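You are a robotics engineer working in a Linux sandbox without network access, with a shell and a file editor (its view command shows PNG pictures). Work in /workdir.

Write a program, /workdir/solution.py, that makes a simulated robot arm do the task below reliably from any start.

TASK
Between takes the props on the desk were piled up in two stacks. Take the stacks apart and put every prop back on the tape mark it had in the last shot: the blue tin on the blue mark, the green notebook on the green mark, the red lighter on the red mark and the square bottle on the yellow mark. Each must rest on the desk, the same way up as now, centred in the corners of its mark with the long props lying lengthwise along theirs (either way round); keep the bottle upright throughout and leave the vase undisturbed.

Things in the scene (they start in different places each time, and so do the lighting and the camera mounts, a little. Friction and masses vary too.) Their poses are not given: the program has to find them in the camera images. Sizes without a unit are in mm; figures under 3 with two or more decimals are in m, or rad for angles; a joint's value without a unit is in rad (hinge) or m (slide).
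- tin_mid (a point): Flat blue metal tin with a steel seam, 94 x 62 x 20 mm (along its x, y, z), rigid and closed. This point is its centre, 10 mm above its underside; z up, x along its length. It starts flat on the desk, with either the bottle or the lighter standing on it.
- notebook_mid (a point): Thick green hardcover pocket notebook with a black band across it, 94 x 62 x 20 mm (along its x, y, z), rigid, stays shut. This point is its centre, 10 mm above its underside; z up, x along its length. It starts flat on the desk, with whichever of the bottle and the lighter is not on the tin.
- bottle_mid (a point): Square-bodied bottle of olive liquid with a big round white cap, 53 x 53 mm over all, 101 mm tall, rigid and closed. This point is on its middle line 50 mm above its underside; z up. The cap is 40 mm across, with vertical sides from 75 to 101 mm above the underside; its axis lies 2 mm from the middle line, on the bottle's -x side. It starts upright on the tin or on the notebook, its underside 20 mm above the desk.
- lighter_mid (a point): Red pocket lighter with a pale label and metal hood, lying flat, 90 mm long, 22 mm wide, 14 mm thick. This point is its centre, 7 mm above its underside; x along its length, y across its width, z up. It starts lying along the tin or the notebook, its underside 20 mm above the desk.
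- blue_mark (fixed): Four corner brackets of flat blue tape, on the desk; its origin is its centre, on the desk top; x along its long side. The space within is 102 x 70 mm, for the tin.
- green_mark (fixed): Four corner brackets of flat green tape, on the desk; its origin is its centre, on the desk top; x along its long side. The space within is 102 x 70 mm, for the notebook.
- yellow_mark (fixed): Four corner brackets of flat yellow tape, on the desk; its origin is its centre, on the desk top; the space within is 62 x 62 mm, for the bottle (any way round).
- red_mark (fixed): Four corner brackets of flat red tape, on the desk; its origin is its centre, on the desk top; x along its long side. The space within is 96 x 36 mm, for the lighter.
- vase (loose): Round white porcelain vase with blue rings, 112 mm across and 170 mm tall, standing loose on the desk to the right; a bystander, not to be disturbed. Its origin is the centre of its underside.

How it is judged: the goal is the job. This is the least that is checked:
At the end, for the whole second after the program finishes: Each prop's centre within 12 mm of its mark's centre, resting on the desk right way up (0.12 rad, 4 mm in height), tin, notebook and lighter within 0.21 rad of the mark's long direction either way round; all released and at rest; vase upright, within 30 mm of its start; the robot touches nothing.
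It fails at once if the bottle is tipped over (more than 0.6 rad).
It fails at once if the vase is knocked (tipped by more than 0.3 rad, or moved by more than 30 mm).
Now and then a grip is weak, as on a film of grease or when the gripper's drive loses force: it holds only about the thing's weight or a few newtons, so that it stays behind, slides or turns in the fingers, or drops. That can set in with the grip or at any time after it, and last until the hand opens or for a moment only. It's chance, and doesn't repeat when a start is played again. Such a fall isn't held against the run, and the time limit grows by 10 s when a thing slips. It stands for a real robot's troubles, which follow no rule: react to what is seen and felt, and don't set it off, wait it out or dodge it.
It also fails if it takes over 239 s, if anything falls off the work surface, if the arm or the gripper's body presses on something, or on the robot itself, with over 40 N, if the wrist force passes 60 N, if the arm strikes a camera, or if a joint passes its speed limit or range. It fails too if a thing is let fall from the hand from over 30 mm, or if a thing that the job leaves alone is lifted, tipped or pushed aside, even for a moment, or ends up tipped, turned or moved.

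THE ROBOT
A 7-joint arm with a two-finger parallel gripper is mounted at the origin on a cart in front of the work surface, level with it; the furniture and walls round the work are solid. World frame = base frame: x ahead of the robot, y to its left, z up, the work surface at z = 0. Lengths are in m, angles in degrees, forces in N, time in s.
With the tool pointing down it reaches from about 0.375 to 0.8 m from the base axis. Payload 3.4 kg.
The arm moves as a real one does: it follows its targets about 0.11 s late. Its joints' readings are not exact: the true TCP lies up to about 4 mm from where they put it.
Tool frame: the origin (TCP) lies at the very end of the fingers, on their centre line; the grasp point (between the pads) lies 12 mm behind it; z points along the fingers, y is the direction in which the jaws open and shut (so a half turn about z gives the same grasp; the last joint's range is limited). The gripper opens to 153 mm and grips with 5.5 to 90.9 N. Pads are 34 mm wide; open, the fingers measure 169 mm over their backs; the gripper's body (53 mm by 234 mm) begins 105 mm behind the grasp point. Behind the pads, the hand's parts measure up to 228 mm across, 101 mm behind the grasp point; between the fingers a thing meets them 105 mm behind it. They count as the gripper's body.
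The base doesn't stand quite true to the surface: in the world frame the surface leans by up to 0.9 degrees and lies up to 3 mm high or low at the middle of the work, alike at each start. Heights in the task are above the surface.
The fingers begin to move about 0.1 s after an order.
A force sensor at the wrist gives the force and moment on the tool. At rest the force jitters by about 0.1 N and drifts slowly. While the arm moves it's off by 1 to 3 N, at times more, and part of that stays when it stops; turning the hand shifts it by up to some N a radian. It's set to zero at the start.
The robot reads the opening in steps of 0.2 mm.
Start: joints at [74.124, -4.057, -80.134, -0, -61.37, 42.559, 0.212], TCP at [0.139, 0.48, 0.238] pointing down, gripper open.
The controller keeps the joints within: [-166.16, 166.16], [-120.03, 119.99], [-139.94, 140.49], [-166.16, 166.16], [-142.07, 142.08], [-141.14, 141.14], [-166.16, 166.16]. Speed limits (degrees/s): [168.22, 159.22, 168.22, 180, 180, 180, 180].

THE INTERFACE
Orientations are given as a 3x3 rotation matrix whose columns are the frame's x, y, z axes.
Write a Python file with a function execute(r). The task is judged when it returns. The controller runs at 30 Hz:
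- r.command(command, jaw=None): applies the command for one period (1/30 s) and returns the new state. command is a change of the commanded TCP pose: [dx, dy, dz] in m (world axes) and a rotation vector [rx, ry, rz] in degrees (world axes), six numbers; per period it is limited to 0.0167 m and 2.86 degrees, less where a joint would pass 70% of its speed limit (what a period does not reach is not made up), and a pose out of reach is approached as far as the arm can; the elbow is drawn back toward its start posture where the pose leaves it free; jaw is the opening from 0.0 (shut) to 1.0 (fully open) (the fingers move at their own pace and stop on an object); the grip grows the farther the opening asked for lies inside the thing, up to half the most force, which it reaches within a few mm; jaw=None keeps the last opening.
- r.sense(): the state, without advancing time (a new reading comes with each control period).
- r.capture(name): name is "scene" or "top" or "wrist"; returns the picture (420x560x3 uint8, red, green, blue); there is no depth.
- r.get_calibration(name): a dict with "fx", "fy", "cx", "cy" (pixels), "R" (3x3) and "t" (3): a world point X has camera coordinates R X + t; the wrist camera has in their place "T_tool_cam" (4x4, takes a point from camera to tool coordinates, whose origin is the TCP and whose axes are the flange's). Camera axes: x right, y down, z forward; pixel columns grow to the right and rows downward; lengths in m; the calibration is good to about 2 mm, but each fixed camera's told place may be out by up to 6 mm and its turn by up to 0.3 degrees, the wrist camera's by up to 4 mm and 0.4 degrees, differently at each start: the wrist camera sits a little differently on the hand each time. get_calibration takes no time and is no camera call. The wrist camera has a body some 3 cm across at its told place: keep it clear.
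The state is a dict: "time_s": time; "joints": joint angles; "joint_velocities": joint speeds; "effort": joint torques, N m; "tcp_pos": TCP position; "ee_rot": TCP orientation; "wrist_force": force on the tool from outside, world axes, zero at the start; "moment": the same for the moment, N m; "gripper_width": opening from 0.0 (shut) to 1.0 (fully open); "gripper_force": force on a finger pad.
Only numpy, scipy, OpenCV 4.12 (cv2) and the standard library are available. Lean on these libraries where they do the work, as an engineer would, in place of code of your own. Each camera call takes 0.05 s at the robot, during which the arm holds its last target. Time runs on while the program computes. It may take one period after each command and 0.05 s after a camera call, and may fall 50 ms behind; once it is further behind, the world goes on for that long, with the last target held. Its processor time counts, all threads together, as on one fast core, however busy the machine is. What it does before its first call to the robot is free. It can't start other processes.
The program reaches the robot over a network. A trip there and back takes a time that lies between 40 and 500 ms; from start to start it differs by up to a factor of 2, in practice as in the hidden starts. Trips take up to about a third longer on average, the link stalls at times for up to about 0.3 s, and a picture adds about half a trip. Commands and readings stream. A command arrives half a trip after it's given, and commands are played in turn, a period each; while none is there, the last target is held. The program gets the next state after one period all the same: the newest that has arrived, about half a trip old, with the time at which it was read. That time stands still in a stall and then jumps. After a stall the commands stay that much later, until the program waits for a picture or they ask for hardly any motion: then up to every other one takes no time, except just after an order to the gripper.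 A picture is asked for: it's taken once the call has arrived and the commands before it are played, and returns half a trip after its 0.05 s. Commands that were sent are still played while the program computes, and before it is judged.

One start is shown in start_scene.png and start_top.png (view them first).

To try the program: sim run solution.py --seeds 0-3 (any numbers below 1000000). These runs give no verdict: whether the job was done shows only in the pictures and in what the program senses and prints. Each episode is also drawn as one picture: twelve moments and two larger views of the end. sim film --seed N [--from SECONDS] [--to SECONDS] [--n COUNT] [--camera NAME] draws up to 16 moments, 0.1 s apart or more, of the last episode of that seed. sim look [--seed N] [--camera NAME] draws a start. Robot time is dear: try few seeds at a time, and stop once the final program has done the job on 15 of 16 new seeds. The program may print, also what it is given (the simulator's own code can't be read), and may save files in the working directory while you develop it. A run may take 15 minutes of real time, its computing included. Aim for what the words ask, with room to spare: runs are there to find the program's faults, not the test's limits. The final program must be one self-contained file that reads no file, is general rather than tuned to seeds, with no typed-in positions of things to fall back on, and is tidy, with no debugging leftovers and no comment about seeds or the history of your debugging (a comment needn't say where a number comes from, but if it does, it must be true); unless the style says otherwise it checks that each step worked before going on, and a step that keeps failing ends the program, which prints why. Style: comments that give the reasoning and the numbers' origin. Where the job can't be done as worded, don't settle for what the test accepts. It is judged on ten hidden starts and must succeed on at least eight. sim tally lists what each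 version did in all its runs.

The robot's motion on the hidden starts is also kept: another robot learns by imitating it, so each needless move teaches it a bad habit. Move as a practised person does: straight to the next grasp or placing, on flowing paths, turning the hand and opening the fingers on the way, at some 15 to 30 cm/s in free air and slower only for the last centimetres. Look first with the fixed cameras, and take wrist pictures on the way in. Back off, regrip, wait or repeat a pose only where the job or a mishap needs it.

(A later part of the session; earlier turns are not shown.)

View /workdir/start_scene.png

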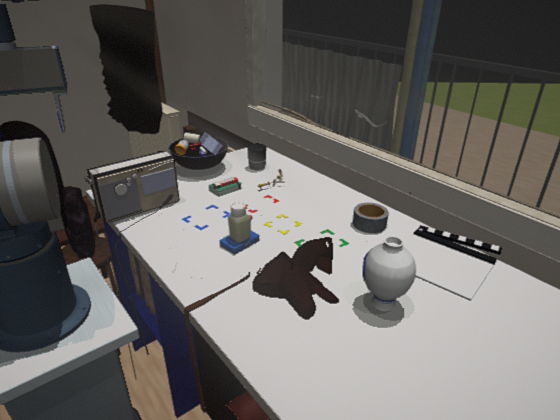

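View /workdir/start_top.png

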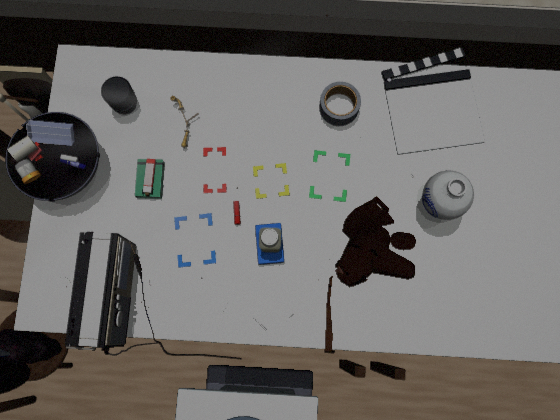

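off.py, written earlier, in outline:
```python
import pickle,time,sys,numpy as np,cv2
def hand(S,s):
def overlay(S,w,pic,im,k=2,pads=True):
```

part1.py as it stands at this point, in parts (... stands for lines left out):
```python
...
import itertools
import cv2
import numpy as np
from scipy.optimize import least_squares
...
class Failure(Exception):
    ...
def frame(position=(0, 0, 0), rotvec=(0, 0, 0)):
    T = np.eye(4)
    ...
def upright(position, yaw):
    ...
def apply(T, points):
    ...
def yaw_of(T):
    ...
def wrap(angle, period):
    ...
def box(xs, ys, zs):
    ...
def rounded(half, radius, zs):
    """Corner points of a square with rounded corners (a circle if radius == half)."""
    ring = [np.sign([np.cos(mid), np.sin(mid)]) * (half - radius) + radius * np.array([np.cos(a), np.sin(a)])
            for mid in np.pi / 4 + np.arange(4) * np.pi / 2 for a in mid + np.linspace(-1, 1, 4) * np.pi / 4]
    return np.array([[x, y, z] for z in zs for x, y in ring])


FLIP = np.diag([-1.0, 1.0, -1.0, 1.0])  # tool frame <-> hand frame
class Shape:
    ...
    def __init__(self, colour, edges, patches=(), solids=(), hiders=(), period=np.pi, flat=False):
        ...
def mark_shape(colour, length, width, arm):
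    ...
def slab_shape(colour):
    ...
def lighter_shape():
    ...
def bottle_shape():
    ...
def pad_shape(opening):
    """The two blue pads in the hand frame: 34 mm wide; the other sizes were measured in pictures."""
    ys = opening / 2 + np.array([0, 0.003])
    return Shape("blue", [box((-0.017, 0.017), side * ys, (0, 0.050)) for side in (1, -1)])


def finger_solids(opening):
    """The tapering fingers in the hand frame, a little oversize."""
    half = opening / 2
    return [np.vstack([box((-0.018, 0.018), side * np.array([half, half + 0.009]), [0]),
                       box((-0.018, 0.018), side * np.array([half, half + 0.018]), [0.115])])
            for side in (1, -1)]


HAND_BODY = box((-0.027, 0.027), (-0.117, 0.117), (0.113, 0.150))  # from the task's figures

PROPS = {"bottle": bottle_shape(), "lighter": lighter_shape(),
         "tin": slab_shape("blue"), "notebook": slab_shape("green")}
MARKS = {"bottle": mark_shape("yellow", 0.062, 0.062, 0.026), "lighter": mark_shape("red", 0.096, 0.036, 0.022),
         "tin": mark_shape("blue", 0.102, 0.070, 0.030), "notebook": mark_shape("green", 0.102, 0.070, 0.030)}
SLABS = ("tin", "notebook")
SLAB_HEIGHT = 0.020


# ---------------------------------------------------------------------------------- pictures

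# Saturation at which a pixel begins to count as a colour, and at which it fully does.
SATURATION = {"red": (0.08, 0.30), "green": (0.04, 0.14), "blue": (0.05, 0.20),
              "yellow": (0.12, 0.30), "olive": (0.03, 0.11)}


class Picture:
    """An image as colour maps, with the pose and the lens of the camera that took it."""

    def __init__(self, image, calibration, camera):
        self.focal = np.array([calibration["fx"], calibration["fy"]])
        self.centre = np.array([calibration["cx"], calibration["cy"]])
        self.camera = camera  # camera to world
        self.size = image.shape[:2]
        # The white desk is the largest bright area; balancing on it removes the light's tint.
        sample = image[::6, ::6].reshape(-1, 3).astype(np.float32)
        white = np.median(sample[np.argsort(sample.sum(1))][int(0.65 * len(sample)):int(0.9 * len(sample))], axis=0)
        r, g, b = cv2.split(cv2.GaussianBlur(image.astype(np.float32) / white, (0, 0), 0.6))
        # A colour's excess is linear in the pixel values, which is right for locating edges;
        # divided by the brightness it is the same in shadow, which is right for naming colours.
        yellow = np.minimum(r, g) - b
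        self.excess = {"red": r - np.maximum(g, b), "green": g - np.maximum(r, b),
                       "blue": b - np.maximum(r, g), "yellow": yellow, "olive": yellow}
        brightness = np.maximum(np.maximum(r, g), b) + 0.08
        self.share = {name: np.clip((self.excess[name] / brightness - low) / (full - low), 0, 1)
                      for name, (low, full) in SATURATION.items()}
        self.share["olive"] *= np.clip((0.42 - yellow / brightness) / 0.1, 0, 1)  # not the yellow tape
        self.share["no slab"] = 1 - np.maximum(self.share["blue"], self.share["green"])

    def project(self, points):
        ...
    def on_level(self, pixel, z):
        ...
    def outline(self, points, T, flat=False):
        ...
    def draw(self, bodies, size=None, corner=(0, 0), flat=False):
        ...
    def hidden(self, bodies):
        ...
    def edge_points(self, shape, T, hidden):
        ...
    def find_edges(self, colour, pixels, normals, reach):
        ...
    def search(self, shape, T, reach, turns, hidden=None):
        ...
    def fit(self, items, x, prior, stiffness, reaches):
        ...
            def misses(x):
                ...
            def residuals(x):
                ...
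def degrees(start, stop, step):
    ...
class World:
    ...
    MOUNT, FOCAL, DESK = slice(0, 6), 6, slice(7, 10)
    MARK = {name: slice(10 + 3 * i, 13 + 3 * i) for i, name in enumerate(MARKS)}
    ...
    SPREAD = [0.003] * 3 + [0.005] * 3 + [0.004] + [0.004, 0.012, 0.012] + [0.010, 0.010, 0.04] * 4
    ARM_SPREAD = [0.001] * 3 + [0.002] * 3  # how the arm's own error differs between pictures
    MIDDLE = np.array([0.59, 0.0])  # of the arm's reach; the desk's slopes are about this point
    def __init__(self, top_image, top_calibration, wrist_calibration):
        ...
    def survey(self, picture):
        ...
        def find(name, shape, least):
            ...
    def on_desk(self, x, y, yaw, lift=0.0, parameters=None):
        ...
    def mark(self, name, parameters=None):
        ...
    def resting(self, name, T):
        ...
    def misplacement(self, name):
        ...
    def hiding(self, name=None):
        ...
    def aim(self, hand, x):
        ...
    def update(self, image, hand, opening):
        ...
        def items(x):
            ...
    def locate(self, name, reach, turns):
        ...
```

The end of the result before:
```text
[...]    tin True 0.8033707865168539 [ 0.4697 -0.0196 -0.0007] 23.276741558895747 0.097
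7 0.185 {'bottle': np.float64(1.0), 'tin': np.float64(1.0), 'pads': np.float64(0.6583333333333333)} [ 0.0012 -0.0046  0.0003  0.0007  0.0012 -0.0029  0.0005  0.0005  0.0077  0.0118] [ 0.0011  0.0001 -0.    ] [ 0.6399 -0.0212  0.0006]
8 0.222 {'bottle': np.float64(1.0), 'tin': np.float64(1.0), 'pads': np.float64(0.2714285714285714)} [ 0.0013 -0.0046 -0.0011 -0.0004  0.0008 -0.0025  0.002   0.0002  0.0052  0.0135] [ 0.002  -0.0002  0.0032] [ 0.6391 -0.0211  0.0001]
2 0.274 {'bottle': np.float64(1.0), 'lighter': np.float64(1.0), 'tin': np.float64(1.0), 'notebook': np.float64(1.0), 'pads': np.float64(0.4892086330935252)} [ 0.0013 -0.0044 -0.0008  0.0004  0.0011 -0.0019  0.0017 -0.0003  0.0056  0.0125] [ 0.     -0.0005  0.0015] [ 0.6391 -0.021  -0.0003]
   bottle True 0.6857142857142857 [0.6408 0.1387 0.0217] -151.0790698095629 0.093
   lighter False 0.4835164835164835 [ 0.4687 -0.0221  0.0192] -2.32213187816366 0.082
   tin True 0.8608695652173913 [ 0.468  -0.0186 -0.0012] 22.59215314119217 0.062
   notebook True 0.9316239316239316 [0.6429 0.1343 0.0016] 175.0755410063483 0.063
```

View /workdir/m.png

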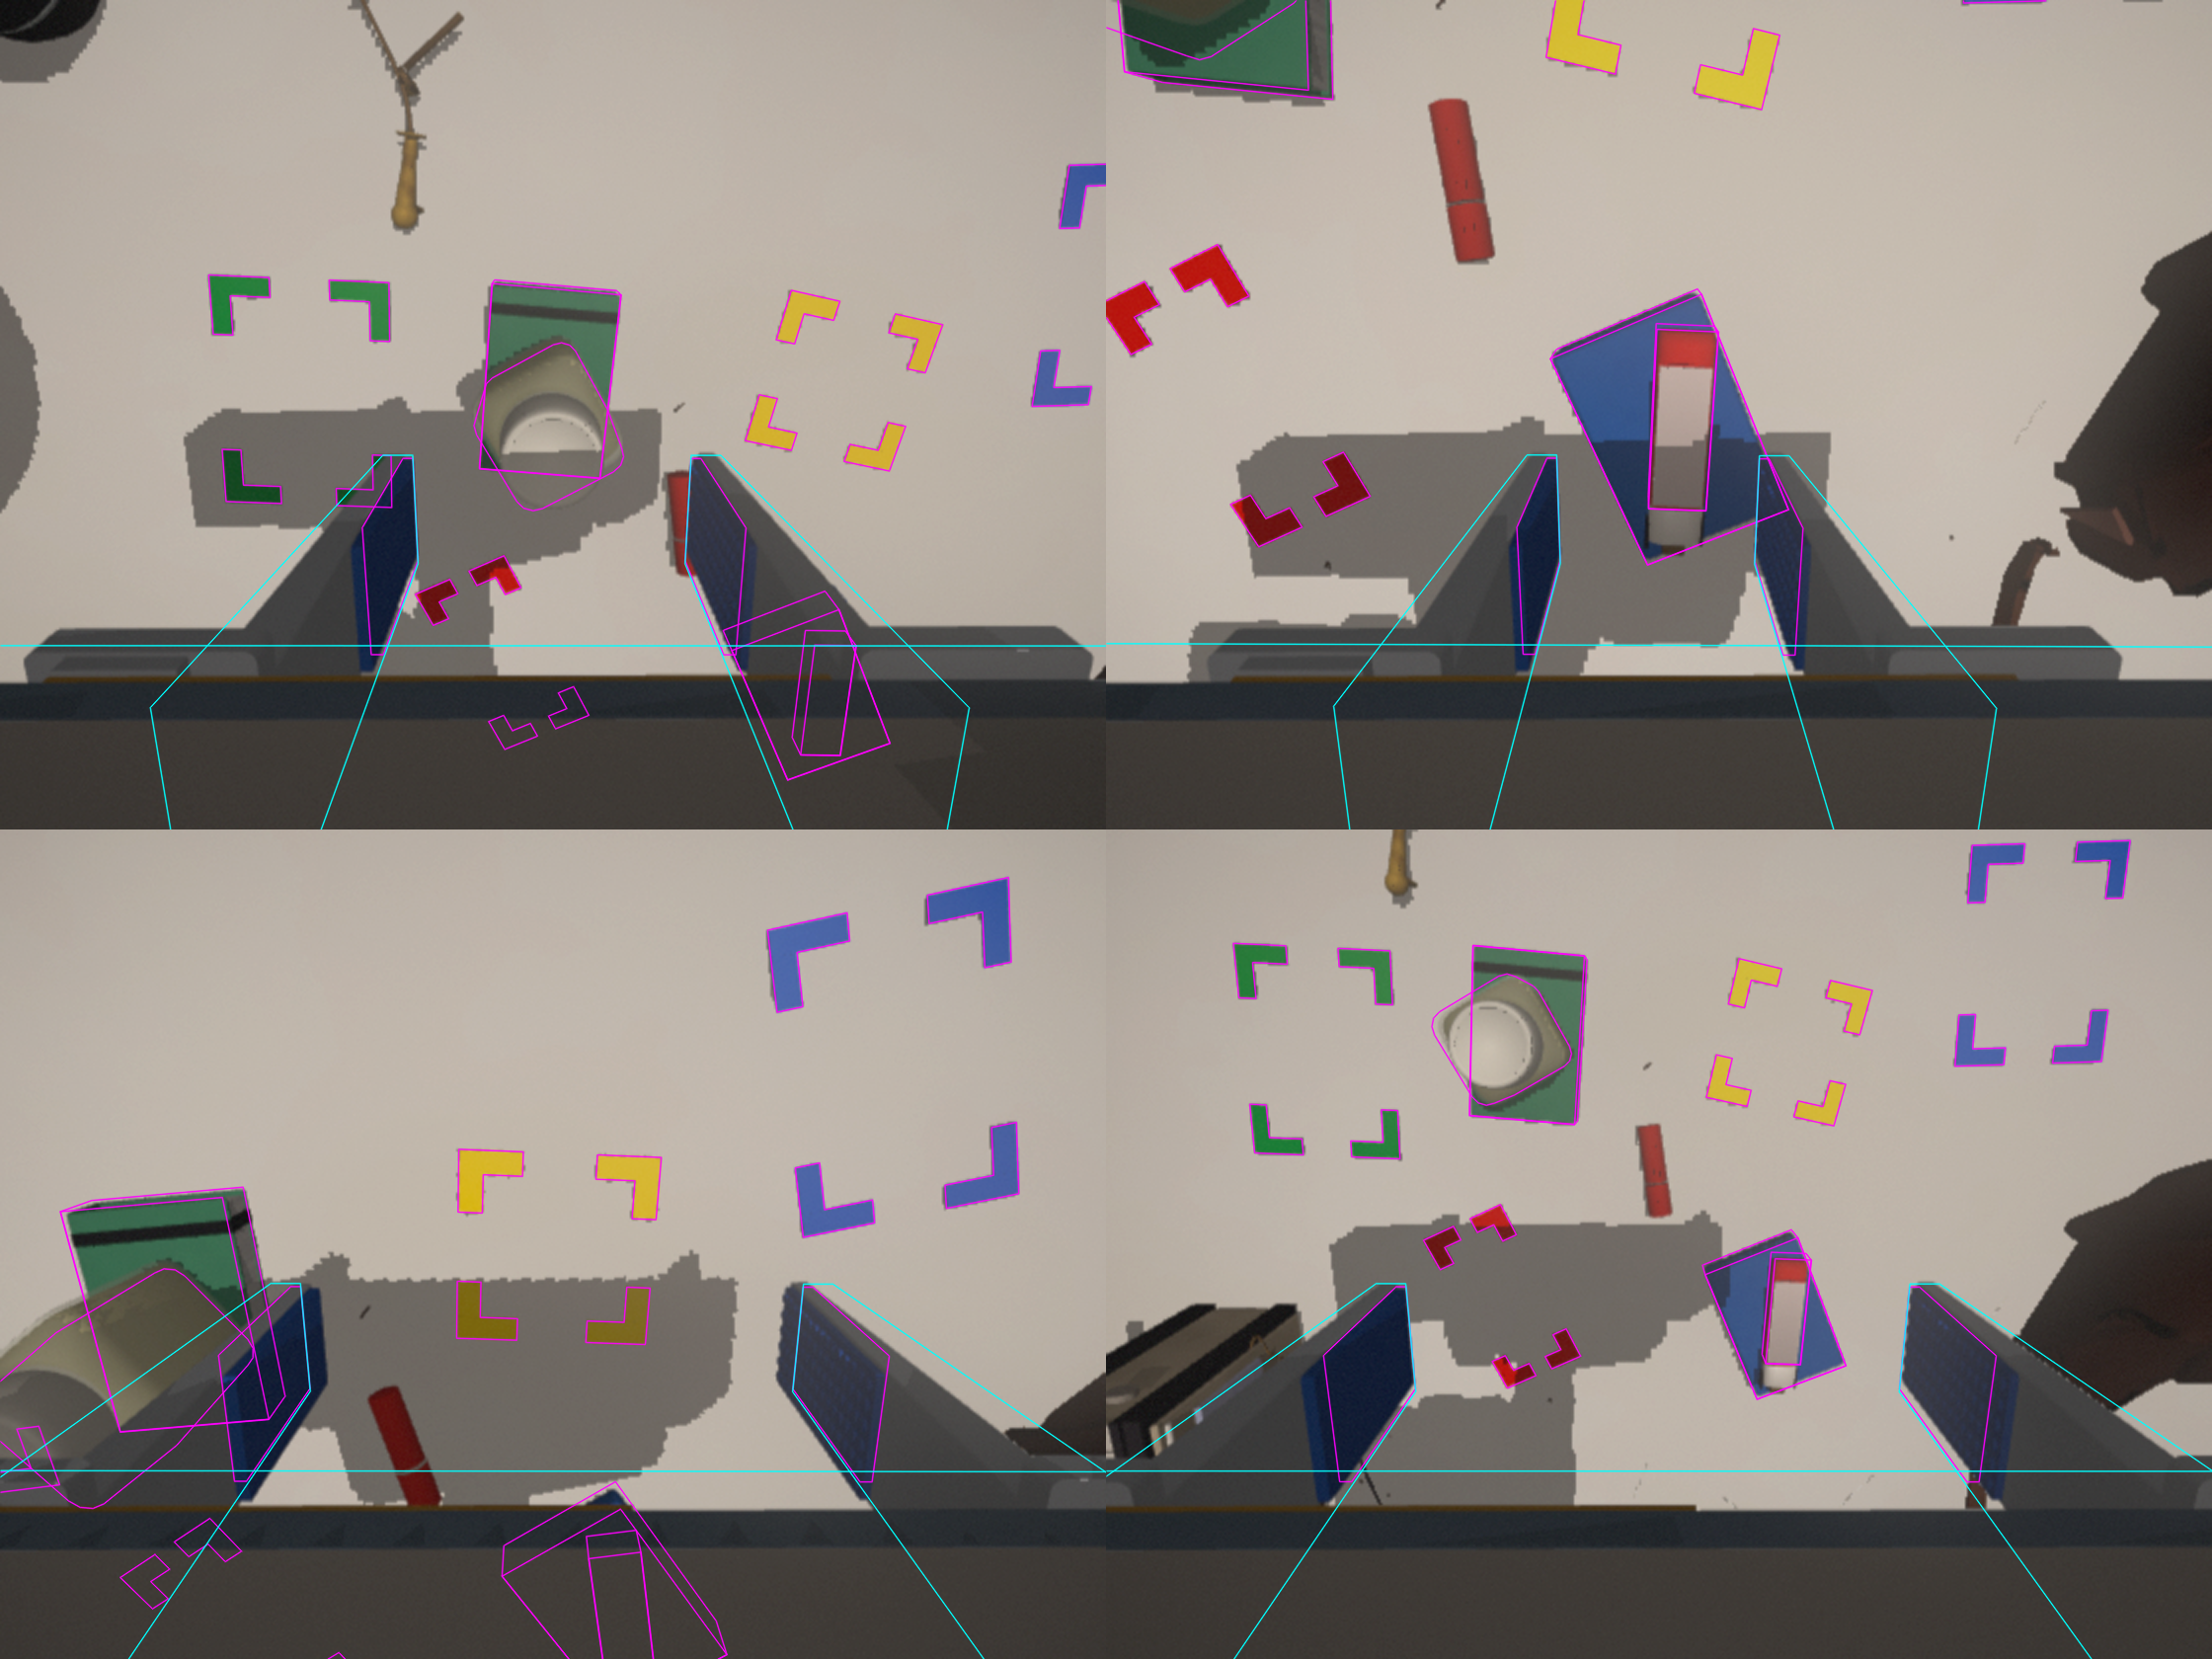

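```bash
cd /workdir; cat > fitgeo.py <<'E'
from off import *
import part1 as S
cal,pics,log=pickle.load(open('d/p1.pk','rb'))
w=S.World(pics[0][1],cal['top'],cal['wrist'])
def pad(o,g):
    ys=o/2+np.array([g[0],g[1]]); return S.Shape('blue',[S.box((-g[2],g[2]),side*ys,(g[3],g[4])) for side in (1,-1)])
from scipy.optimize import least_squares
g=np.array([0,.004,.017,0,.06]);x=np.r_[.0012,-.0046,0,0,0,0,0]
V=[]
for i in (1,2,3,5,7):
    V.append((S.Picture(pics[i][1],cal['wrist'],None),pics[i][2]['gripper_width']*.153))
def setcam(p,x):
    w.picture=p;w.aim(np.eye(4),x)
for reach in (5,3,2,2):
    M=[]
    for p,o in V:
        setcam(p,x);sh=pad(o,g);hid=p.hidden([]);hid[336:]=1
        pts,n,_=p.edge_points(sh,np.eye(4),hid);px=p.project(pts);off=p.find_edges('blue',px,n,reach);ok=np.isfinite(off)
        q=pts[ok];M.append((np.c_[q[:,0]/g[2],np.sign(q[:,1]),(abs(q[:,1])-o/2-g[0])/(g[1]-g[0]),(q[:,2]-g[3])/(g[4]-g[3])],n[ok],(px[ok]*n[ok]).sum(1)+off[ok]))
    def res(z):
        x,g=z[:7],z[7:];R=[]
        for (p,o),(q,n,t) in zip(V,M):
            setcam(p,x);P=np.c_[q[:,0]*g[2],q[:,1]*(o/2+g[0]+q[:,2]*(g[1]-g[0])),g[3]+q[:,3]*(g[4]-g[3])]
            R.append((p.project(P)*n).sum(1)-t)
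        return np.r_[np.concatenate(R),x[:3]/.01,x[3:6]/.002,x[6]/.0005,g[3]/.00005]
    r=least_squares(res,np.r_[x,g],loss='soft_l1',x_scale=.001);x,g=r.x[:7],r.x[7:];print(x,g*1e3,np.std(r.fun),len(r.fun))
Z=lambda a:cv2.resize(a,(560,560),interpolation=cv2.INTER_CUBIC)
cal0,ims,_=pickle.load(open('d/p0_0.pk','rb'))
I=[Z(ims['scene'][155:215,225:285]),Z(pics[7][1][170:350,0:180]),Z(cv2.imread('start_scene.png')[195:255,210:270,::-1])]
cv2.imwrite('m.png',(np.hstack(I)[:,:,::-1]*1.15).clip(0,255).astype('u1'))
E
python3 fitgeo.py
```

View /workdir/m.png

```text
[ 0.002  -0.003   0.0015  0.0006 -0.0016  0.0019  0.    ] [-0.0875  2.7091 15.5005  0.0001 60.3952] 0.7298917439701875 728
[ 0.002  -0.0028  0.0013  0.0014 -0.0015  0.0027 -0.    ] [-0.0767  2.7136 15.4905  0.     60.5212] 0.45837264697145846 704
[ 0.002  -0.0029  0.0012  0.0014 -0.0016  0.0027 -0.    ] [-0.0224  2.7168 15.5286  0.     60.6504] 0.3976404002449482 699
[ 0.002  -0.0028  0.0011  0.0015 -0.0016  0.0027 -0.    ] [ 0.0019  2.7165 15.5476  0.     60.7221] 0.38536895546709105 697
```

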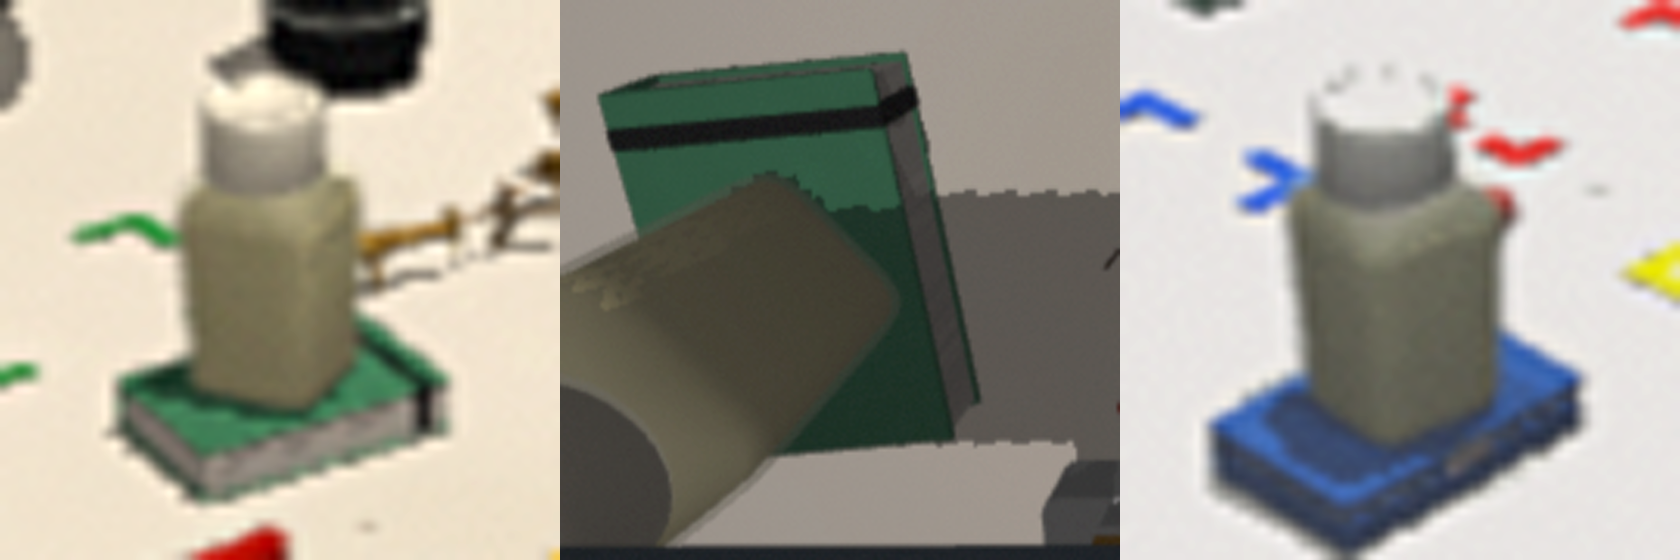

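```bash
cd /workdir; python3 - <<'E'
s=open('part1.py').read()
s=s.replace('''in the hand frame: 34 mm wide; the other sizes were measured in pictures."""
    ys = opening / 2 + np.array([0, 0.003])
    return Shape("blue", [box((-0.017, 0.017), side * ys, (0, 0.050)) for side in (1, -1)])''','''in the hand frame, with their sizes as fitted to wrist pictures."""
    ys = opening / 2 + np.array([0, 0.0027])
    return Shape("blue", [box((-0.0155, 0.0155), side * ys, (0, 0.0606)) for side in (1, -1)])''')
open('part1.py','w').write(s)
E
cat > fitb.py <<'E'
from off import *
import part1 as S, copy
from scipy.optimize import least_squares
cal,pics,log=pickle.load(open('d/p1.pk','rb'))
w=S.World(pics[0][1],cal['top'],cal['wrist'])
V=[]
for i in (3,2,5,7):
    s=pics[i][2];w.update(pics[i][1],hand(S,s),s['gripper_width']*.153);print(w.agreement,w.x[:10],w.arm_error)
    if i==2: w.locate('bottle',.02,S.degrees(-12,13,3))
    if i!=5: V.append((w.picture,w.picture.hidden(w.hiding('bottle')),pics[i][1]))
T0=w.pose['bottle'];print(T0[:3,3],w.mark('bottle')[:3,3])
z=np.array([0,0,0,.024,.006,.003,.066,.024])
def body(z): return np.vstack([S.rounded(z[3],z[4],[z[5]]),S.rounded(z[7],z[4],[z[6]])])
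def pose(z): return T0@S.upright((z[0],z[1],0),z[2])
for reach in (7,5,3,3):
    M=[]
    for p,h,_ in V:
        b=body(z);pts,n,_=p.edge_points(S.Shape('olive',[b]),pose(z),h);px=p.project(S.apply(pose(z),pts));off=p.find_edges('olive',px,n,reach);ok=np.isfinite(off)
        M.append((n[ok],(px[ok]*n[ok]).sum(1)+off[ok],px[ok]+n[ok]*off[ok,None]))
    def res(z):
        return np.r_[np.concatenate([(p.project(S.apply(pose(z),body(z)))@n.T).max(0)-t for (p,_,_),(n,t,_) in zip(V,M)]),(z[5]-.003)/.001,(z[6]-.066)/.002]
    r=least_squares(res,z,loss='soft_l1',x_scale=.001);z=r.x;print(z*1e3,np.std(r.fun),len(r.fun))
O=[]
for (p,h,im),m in zip(V,M):
    px=p.outline(body(z),pose(z))[1];c=np.maximum(px.mean(0).astype(int)-70,0)
    o=cv2.resize((im[c[1]:c[1]+140,c[0]:c[0]+140]*1.4).clip(0,255).astype('u1'),None,fx=4,fy=4,interpolation=cv2.INTER_CUBIC)
    cv2.polylines(o,[((px-c+.5)*4).astype('i4')],True,(255,0,255),1)
    for q in m[2]: cv2.circle(o,tuple(((q-c+.5)*4).astype(int)),2,(255,0,0),-1)
    cv2.polylines(o,[((p.outline(S.rounded(.02,.02,(.075,.101)),pose(z))[1]-c+.5)*4).astype('i4')],True,(0,255,255),1)
    O.append(o)
cv2.imwrite('m.png',np.hstack(O)[:,:,::-1])
E
python3 fitb.py
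```

View /workdir/m.png

```text
{'bottle': np.float64(1.0), 'lighter': np.float64(1.0), 'tin': np.float64(1.0), 'notebook': np.float64(1.0), 'pads': np.float64(0.9716981132075472)} [ 0.0019 -0.0029  0.0012  0.0007 -0.0012  0.0004  0.      0.0003  0.0053  0.0127] [-0.0001  0.0001 -0.    ]
{'bottle': np.float64(1.0), 'lighter': np.float64(1.0), 'tin': np.float64(1.0), 'notebook': np.float64(1.0), 'pads': np.float64(1.0)} [ 0.0021 -0.0025  0.0014  0.0029 -0.0022  0.0017 -0.0013 -0.0009  0.0076  0.0134] [-0.0001 -0.0001  0.0014]
{'bottle': np.float64(1.0), 'lighter': np.float64(1.0), 'pads': np.float64(0.9322033898305084)} [ 0.002  -0.0024  0.0016  0.0034 -0.0017  0.0012 -0.0025 -0.0002  0.008   0.0129] [-0.0011  0.0009 -0.0005]
{'bottle': np.float64(1.0), 'tin': np.float64(1.0), 'pads': np.float64(0.6260869565217392)} [ 0.002  -0.0025  0.0017  0.0029 -0.0016  0.0015 -0.0028 -0.0001  0.0083  0.013 ] [ 0.0009 -0.0001 -0.0005]
[0.6399 0.1391 0.0214] [ 0.6382 -0.021   0.0001]
[ 2.0444  3.2568 60.5356 21.0841  7.0137  3.271  66.7745 22.923 ] 0.8990258544995283 127
[ 1.9552  3.0859 47.72   22.1173  8.0843  3.4284 66.4975 23.6691] 0.545553944022958 113
[ 1.9571  3.3198 48.7304 21.961   8.2259  3.2455 66.2916 23.7018] 0.5194978537847862 120
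[ 1.9036  3.337  42.8375 21.9124  8.1072  3.3589 65.6616 23.7657] 0.5043783522252127 118
```

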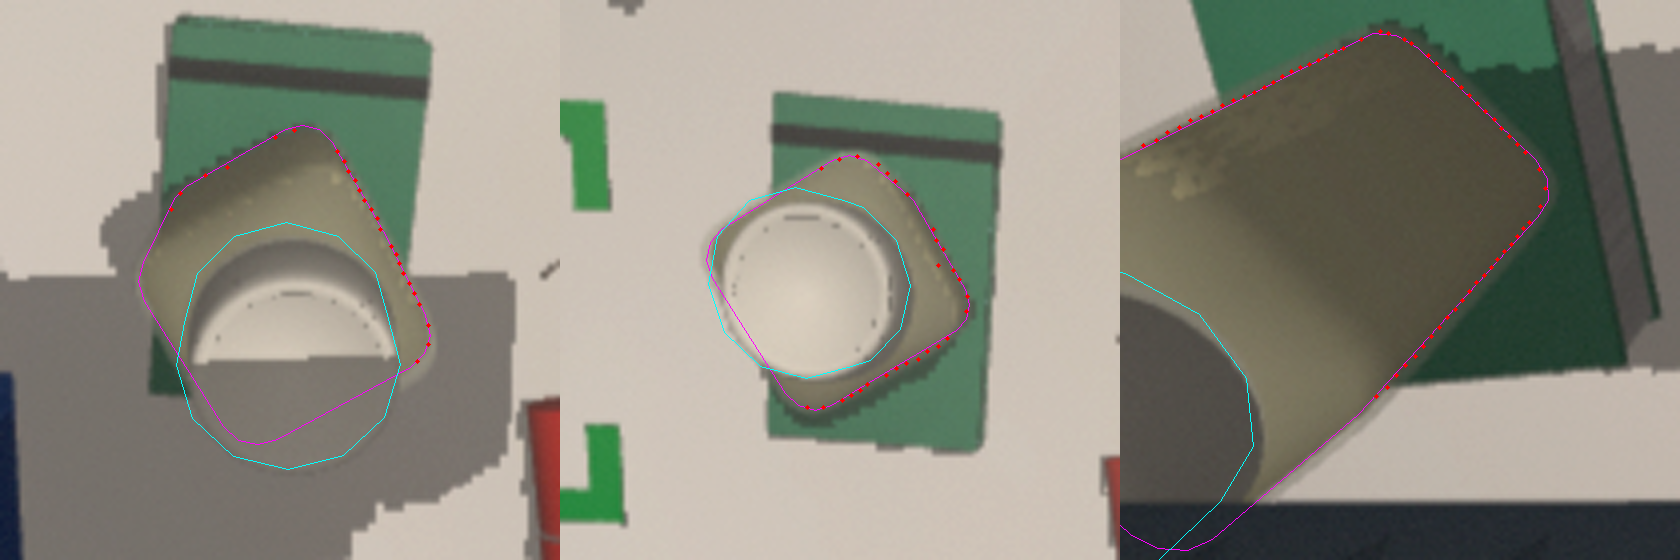

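```bash
cd /workdir; cat >> fitb.py <<'E'
O=[]
for (p,h,im),m in zip(V,M):
    px=p.outline(body(z),pose(z))[1];c=np.maximum(px.mean(0).astype(int)-70,0)
    cr=lambda a:cv2.resize(a[c[1]:c[1]+140,c[0]:c[0]+140].clip(0,255).astype('u1'),None,fx=3,fy=3,interpolation=cv2.INTER_NEAREST)
    O.append(np.vstack([cr(p.share['olive']*255),cr(p.excess['olive']*900+128),cr(h*255)]))
cv2.imwrite('m.png',np.hstack(O))
E
python3 fitb.py >/dev/null
```

View /workdir/m.png

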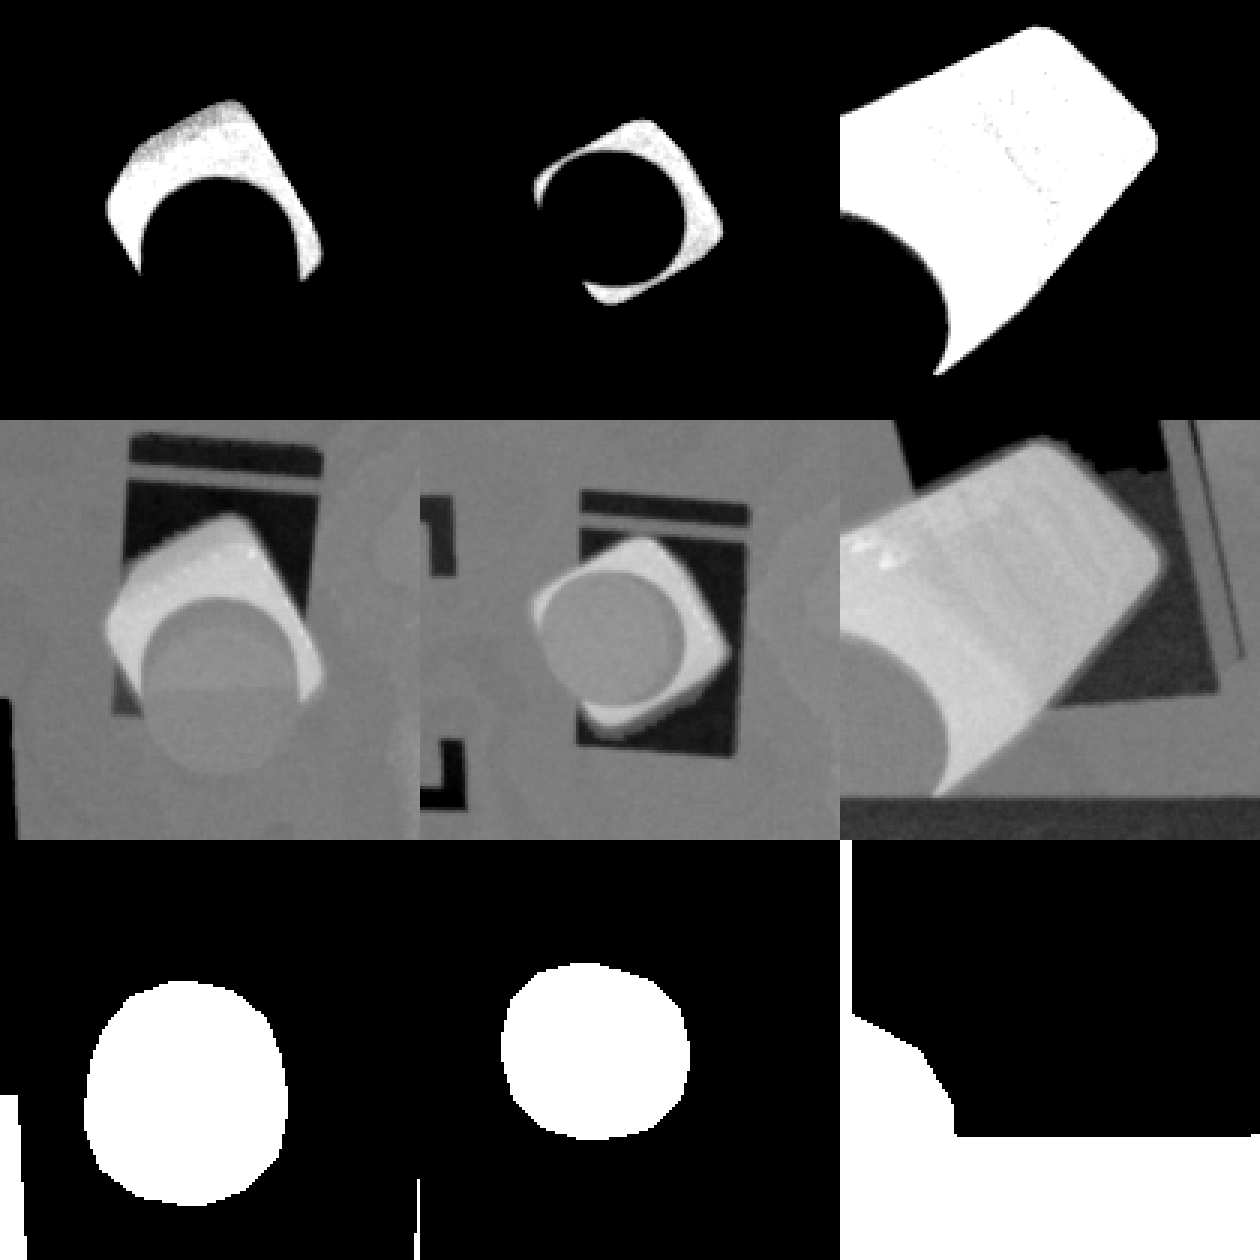

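```bash
cd /workdir; python3 - <<'E'
s=open('part1.py').read()
s=s.replace('''"yellow": yellow, "olive": yellow}''','''"yellow": yellow}''')
s=s.replace('''        self.share["no slab"]''','''        # Olive is too faint for its excess to mark its edge against a coloured slab.
        self.excess["olive"] = 0.1 * cv2.GaussianBlur(self.share["olive"], (0, 0), 0.8)
        self.share["no slab"]''')
s=s.replace('''"olive": (0.03, 0.11)''','''"olive": (0.02, 0.09)''')
s=s.replace("np.linspace(-1, 1, 4) * np.pi / 4]","np.linspace(-1, 1, 3 if radius < half else 7) * np.pi / 4]")
open('part1.py','w').write(s)
E
cat > fitb.py <<'E'
from off import *
import part1 as S, copy
from scipy.optimize import least_squares
cal,pics,log=pickle.load(open('d/p1.pk','rb'))
w=S.World(pics[0][1],cal['top'],cal['wrist'])
V=[]
for i in (3,2,5,7):
    s=pics[i][2];w.update(pics[i][1],hand(S,s),s['gripper_width']*.153)
    if i==2: w.locate('bottle',.02,S.degrees(-12,13,3))
    if i!=5: V.append((w.picture,w.picture.hidden([(S.HAND_BODY,w.hand)]),pics[i][1]))
T0=w.pose['bottle'];print(T0[:3,3],w.mark('bottle')[:3,3])
z=np.array([0,0,0,.022,.006,.003,.066,.0235,0,0,.019,.074])
def body(z): return np.vstack([S.rounded(z[3],z[4],[z[5]]),S.rounded(z[7],z[4],[z[6]])])
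def cap(z): return S.rounded(z[10],z[10],[z[11],.098])+[z[8],z[9],0]
def pose(z): return T0@S.upright((z[0],z[1],0),z[2])
for reach in (7,5,3,3):
    M=[];C=[]
    for p,h,_ in V:
        for L,b,sg,hh in ((M,body(z),1,h|(p.hidden([(cap(z),pose(z))]))),(C,cap(z),-1,h)):
            pts,n,_=p.edge_points(S.Shape('olive',[b]),pose(z),hh);px=p.project(S.apply(pose(z),pts));off=sg*p.find_edges('olive',px,sg*n,reach);ok=np.isfinite(off)
            L.append((n[ok],(px[ok]*n[ok]).sum(1)+off[ok],px[ok]+n[ok]*off[ok,None]))
    def res(z):
        return np.r_[np.concatenate([(p.project(S.apply(pose(z),f(z)))@n.T).max(0)-t for f,L in ((body,M),(cap,C)) for (p,_,_),(n,t,_) in zip(V,L)]),(z[5]-.003)/.001,(z[6]-.066)/.002]
    r=least_squares(res,z,loss='soft_l1',x_scale=.001);z=r.x;print(z*1e3,np.std(r.fun),len(r.fun))
O=[]
for (p,h,im),m,cc in zip(V,M,C):
    px=p.outline(body(z),pose(z))[1];c=np.maximum(px.mean(0).astype(int)-70,0)
    o=cv2.resize((im[c[1]:c[1]+140,c[0]:c[0]+140]*1.4).clip(0,255).astype('u1'),None,fx=4,fy=4,interpolation=cv2.INTER_CUBIC)
    cv2.polylines(o,[((px-c+.5)*4).astype('i4')],True,(255,0,255),1)
    for q in np.r_[m[2],cc[2]]: cv2.circle(o,tuple(((q-c+.5)*4).astype(int)),2,(255,0,0),-1)
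    cv2.polylines(o,[((p.outline(cap(z),pose(z))[1]-c+.5)*4).astype('i4')],True,(0,255,255),1)
    O.append(o)
cv2.imwrite('m.png',np.hstack(O)[:,:,::-1])
E
python3 fitb.py
```

View /workdir/m.png

```text
Traceback (most recent call last):
  File "/workdir/fitb.py", line 5, in <module>
    w=S.World(pics[0][1],cal['top'],cal['wrist'])
  File "/workdir/part1.py", line 336, in __init__
    self.survey(Picture(top_image, top_calibration, np.linalg.inv(camera)))
                ~~~~~~~^^^^^^^^^^^^^^^^^^^^^^^^^^^^^^^^^^^^^^^^^^^^^^^^^^^
  File "/workdir/part1.py", line 167, in __init__
    self.share = {name: np.clip((self.excess[name] / brightness - low) / (full - low), 0, 1)
                                 ~~~~~~~~~~~^^^^^^
KeyError: 'olive'
```

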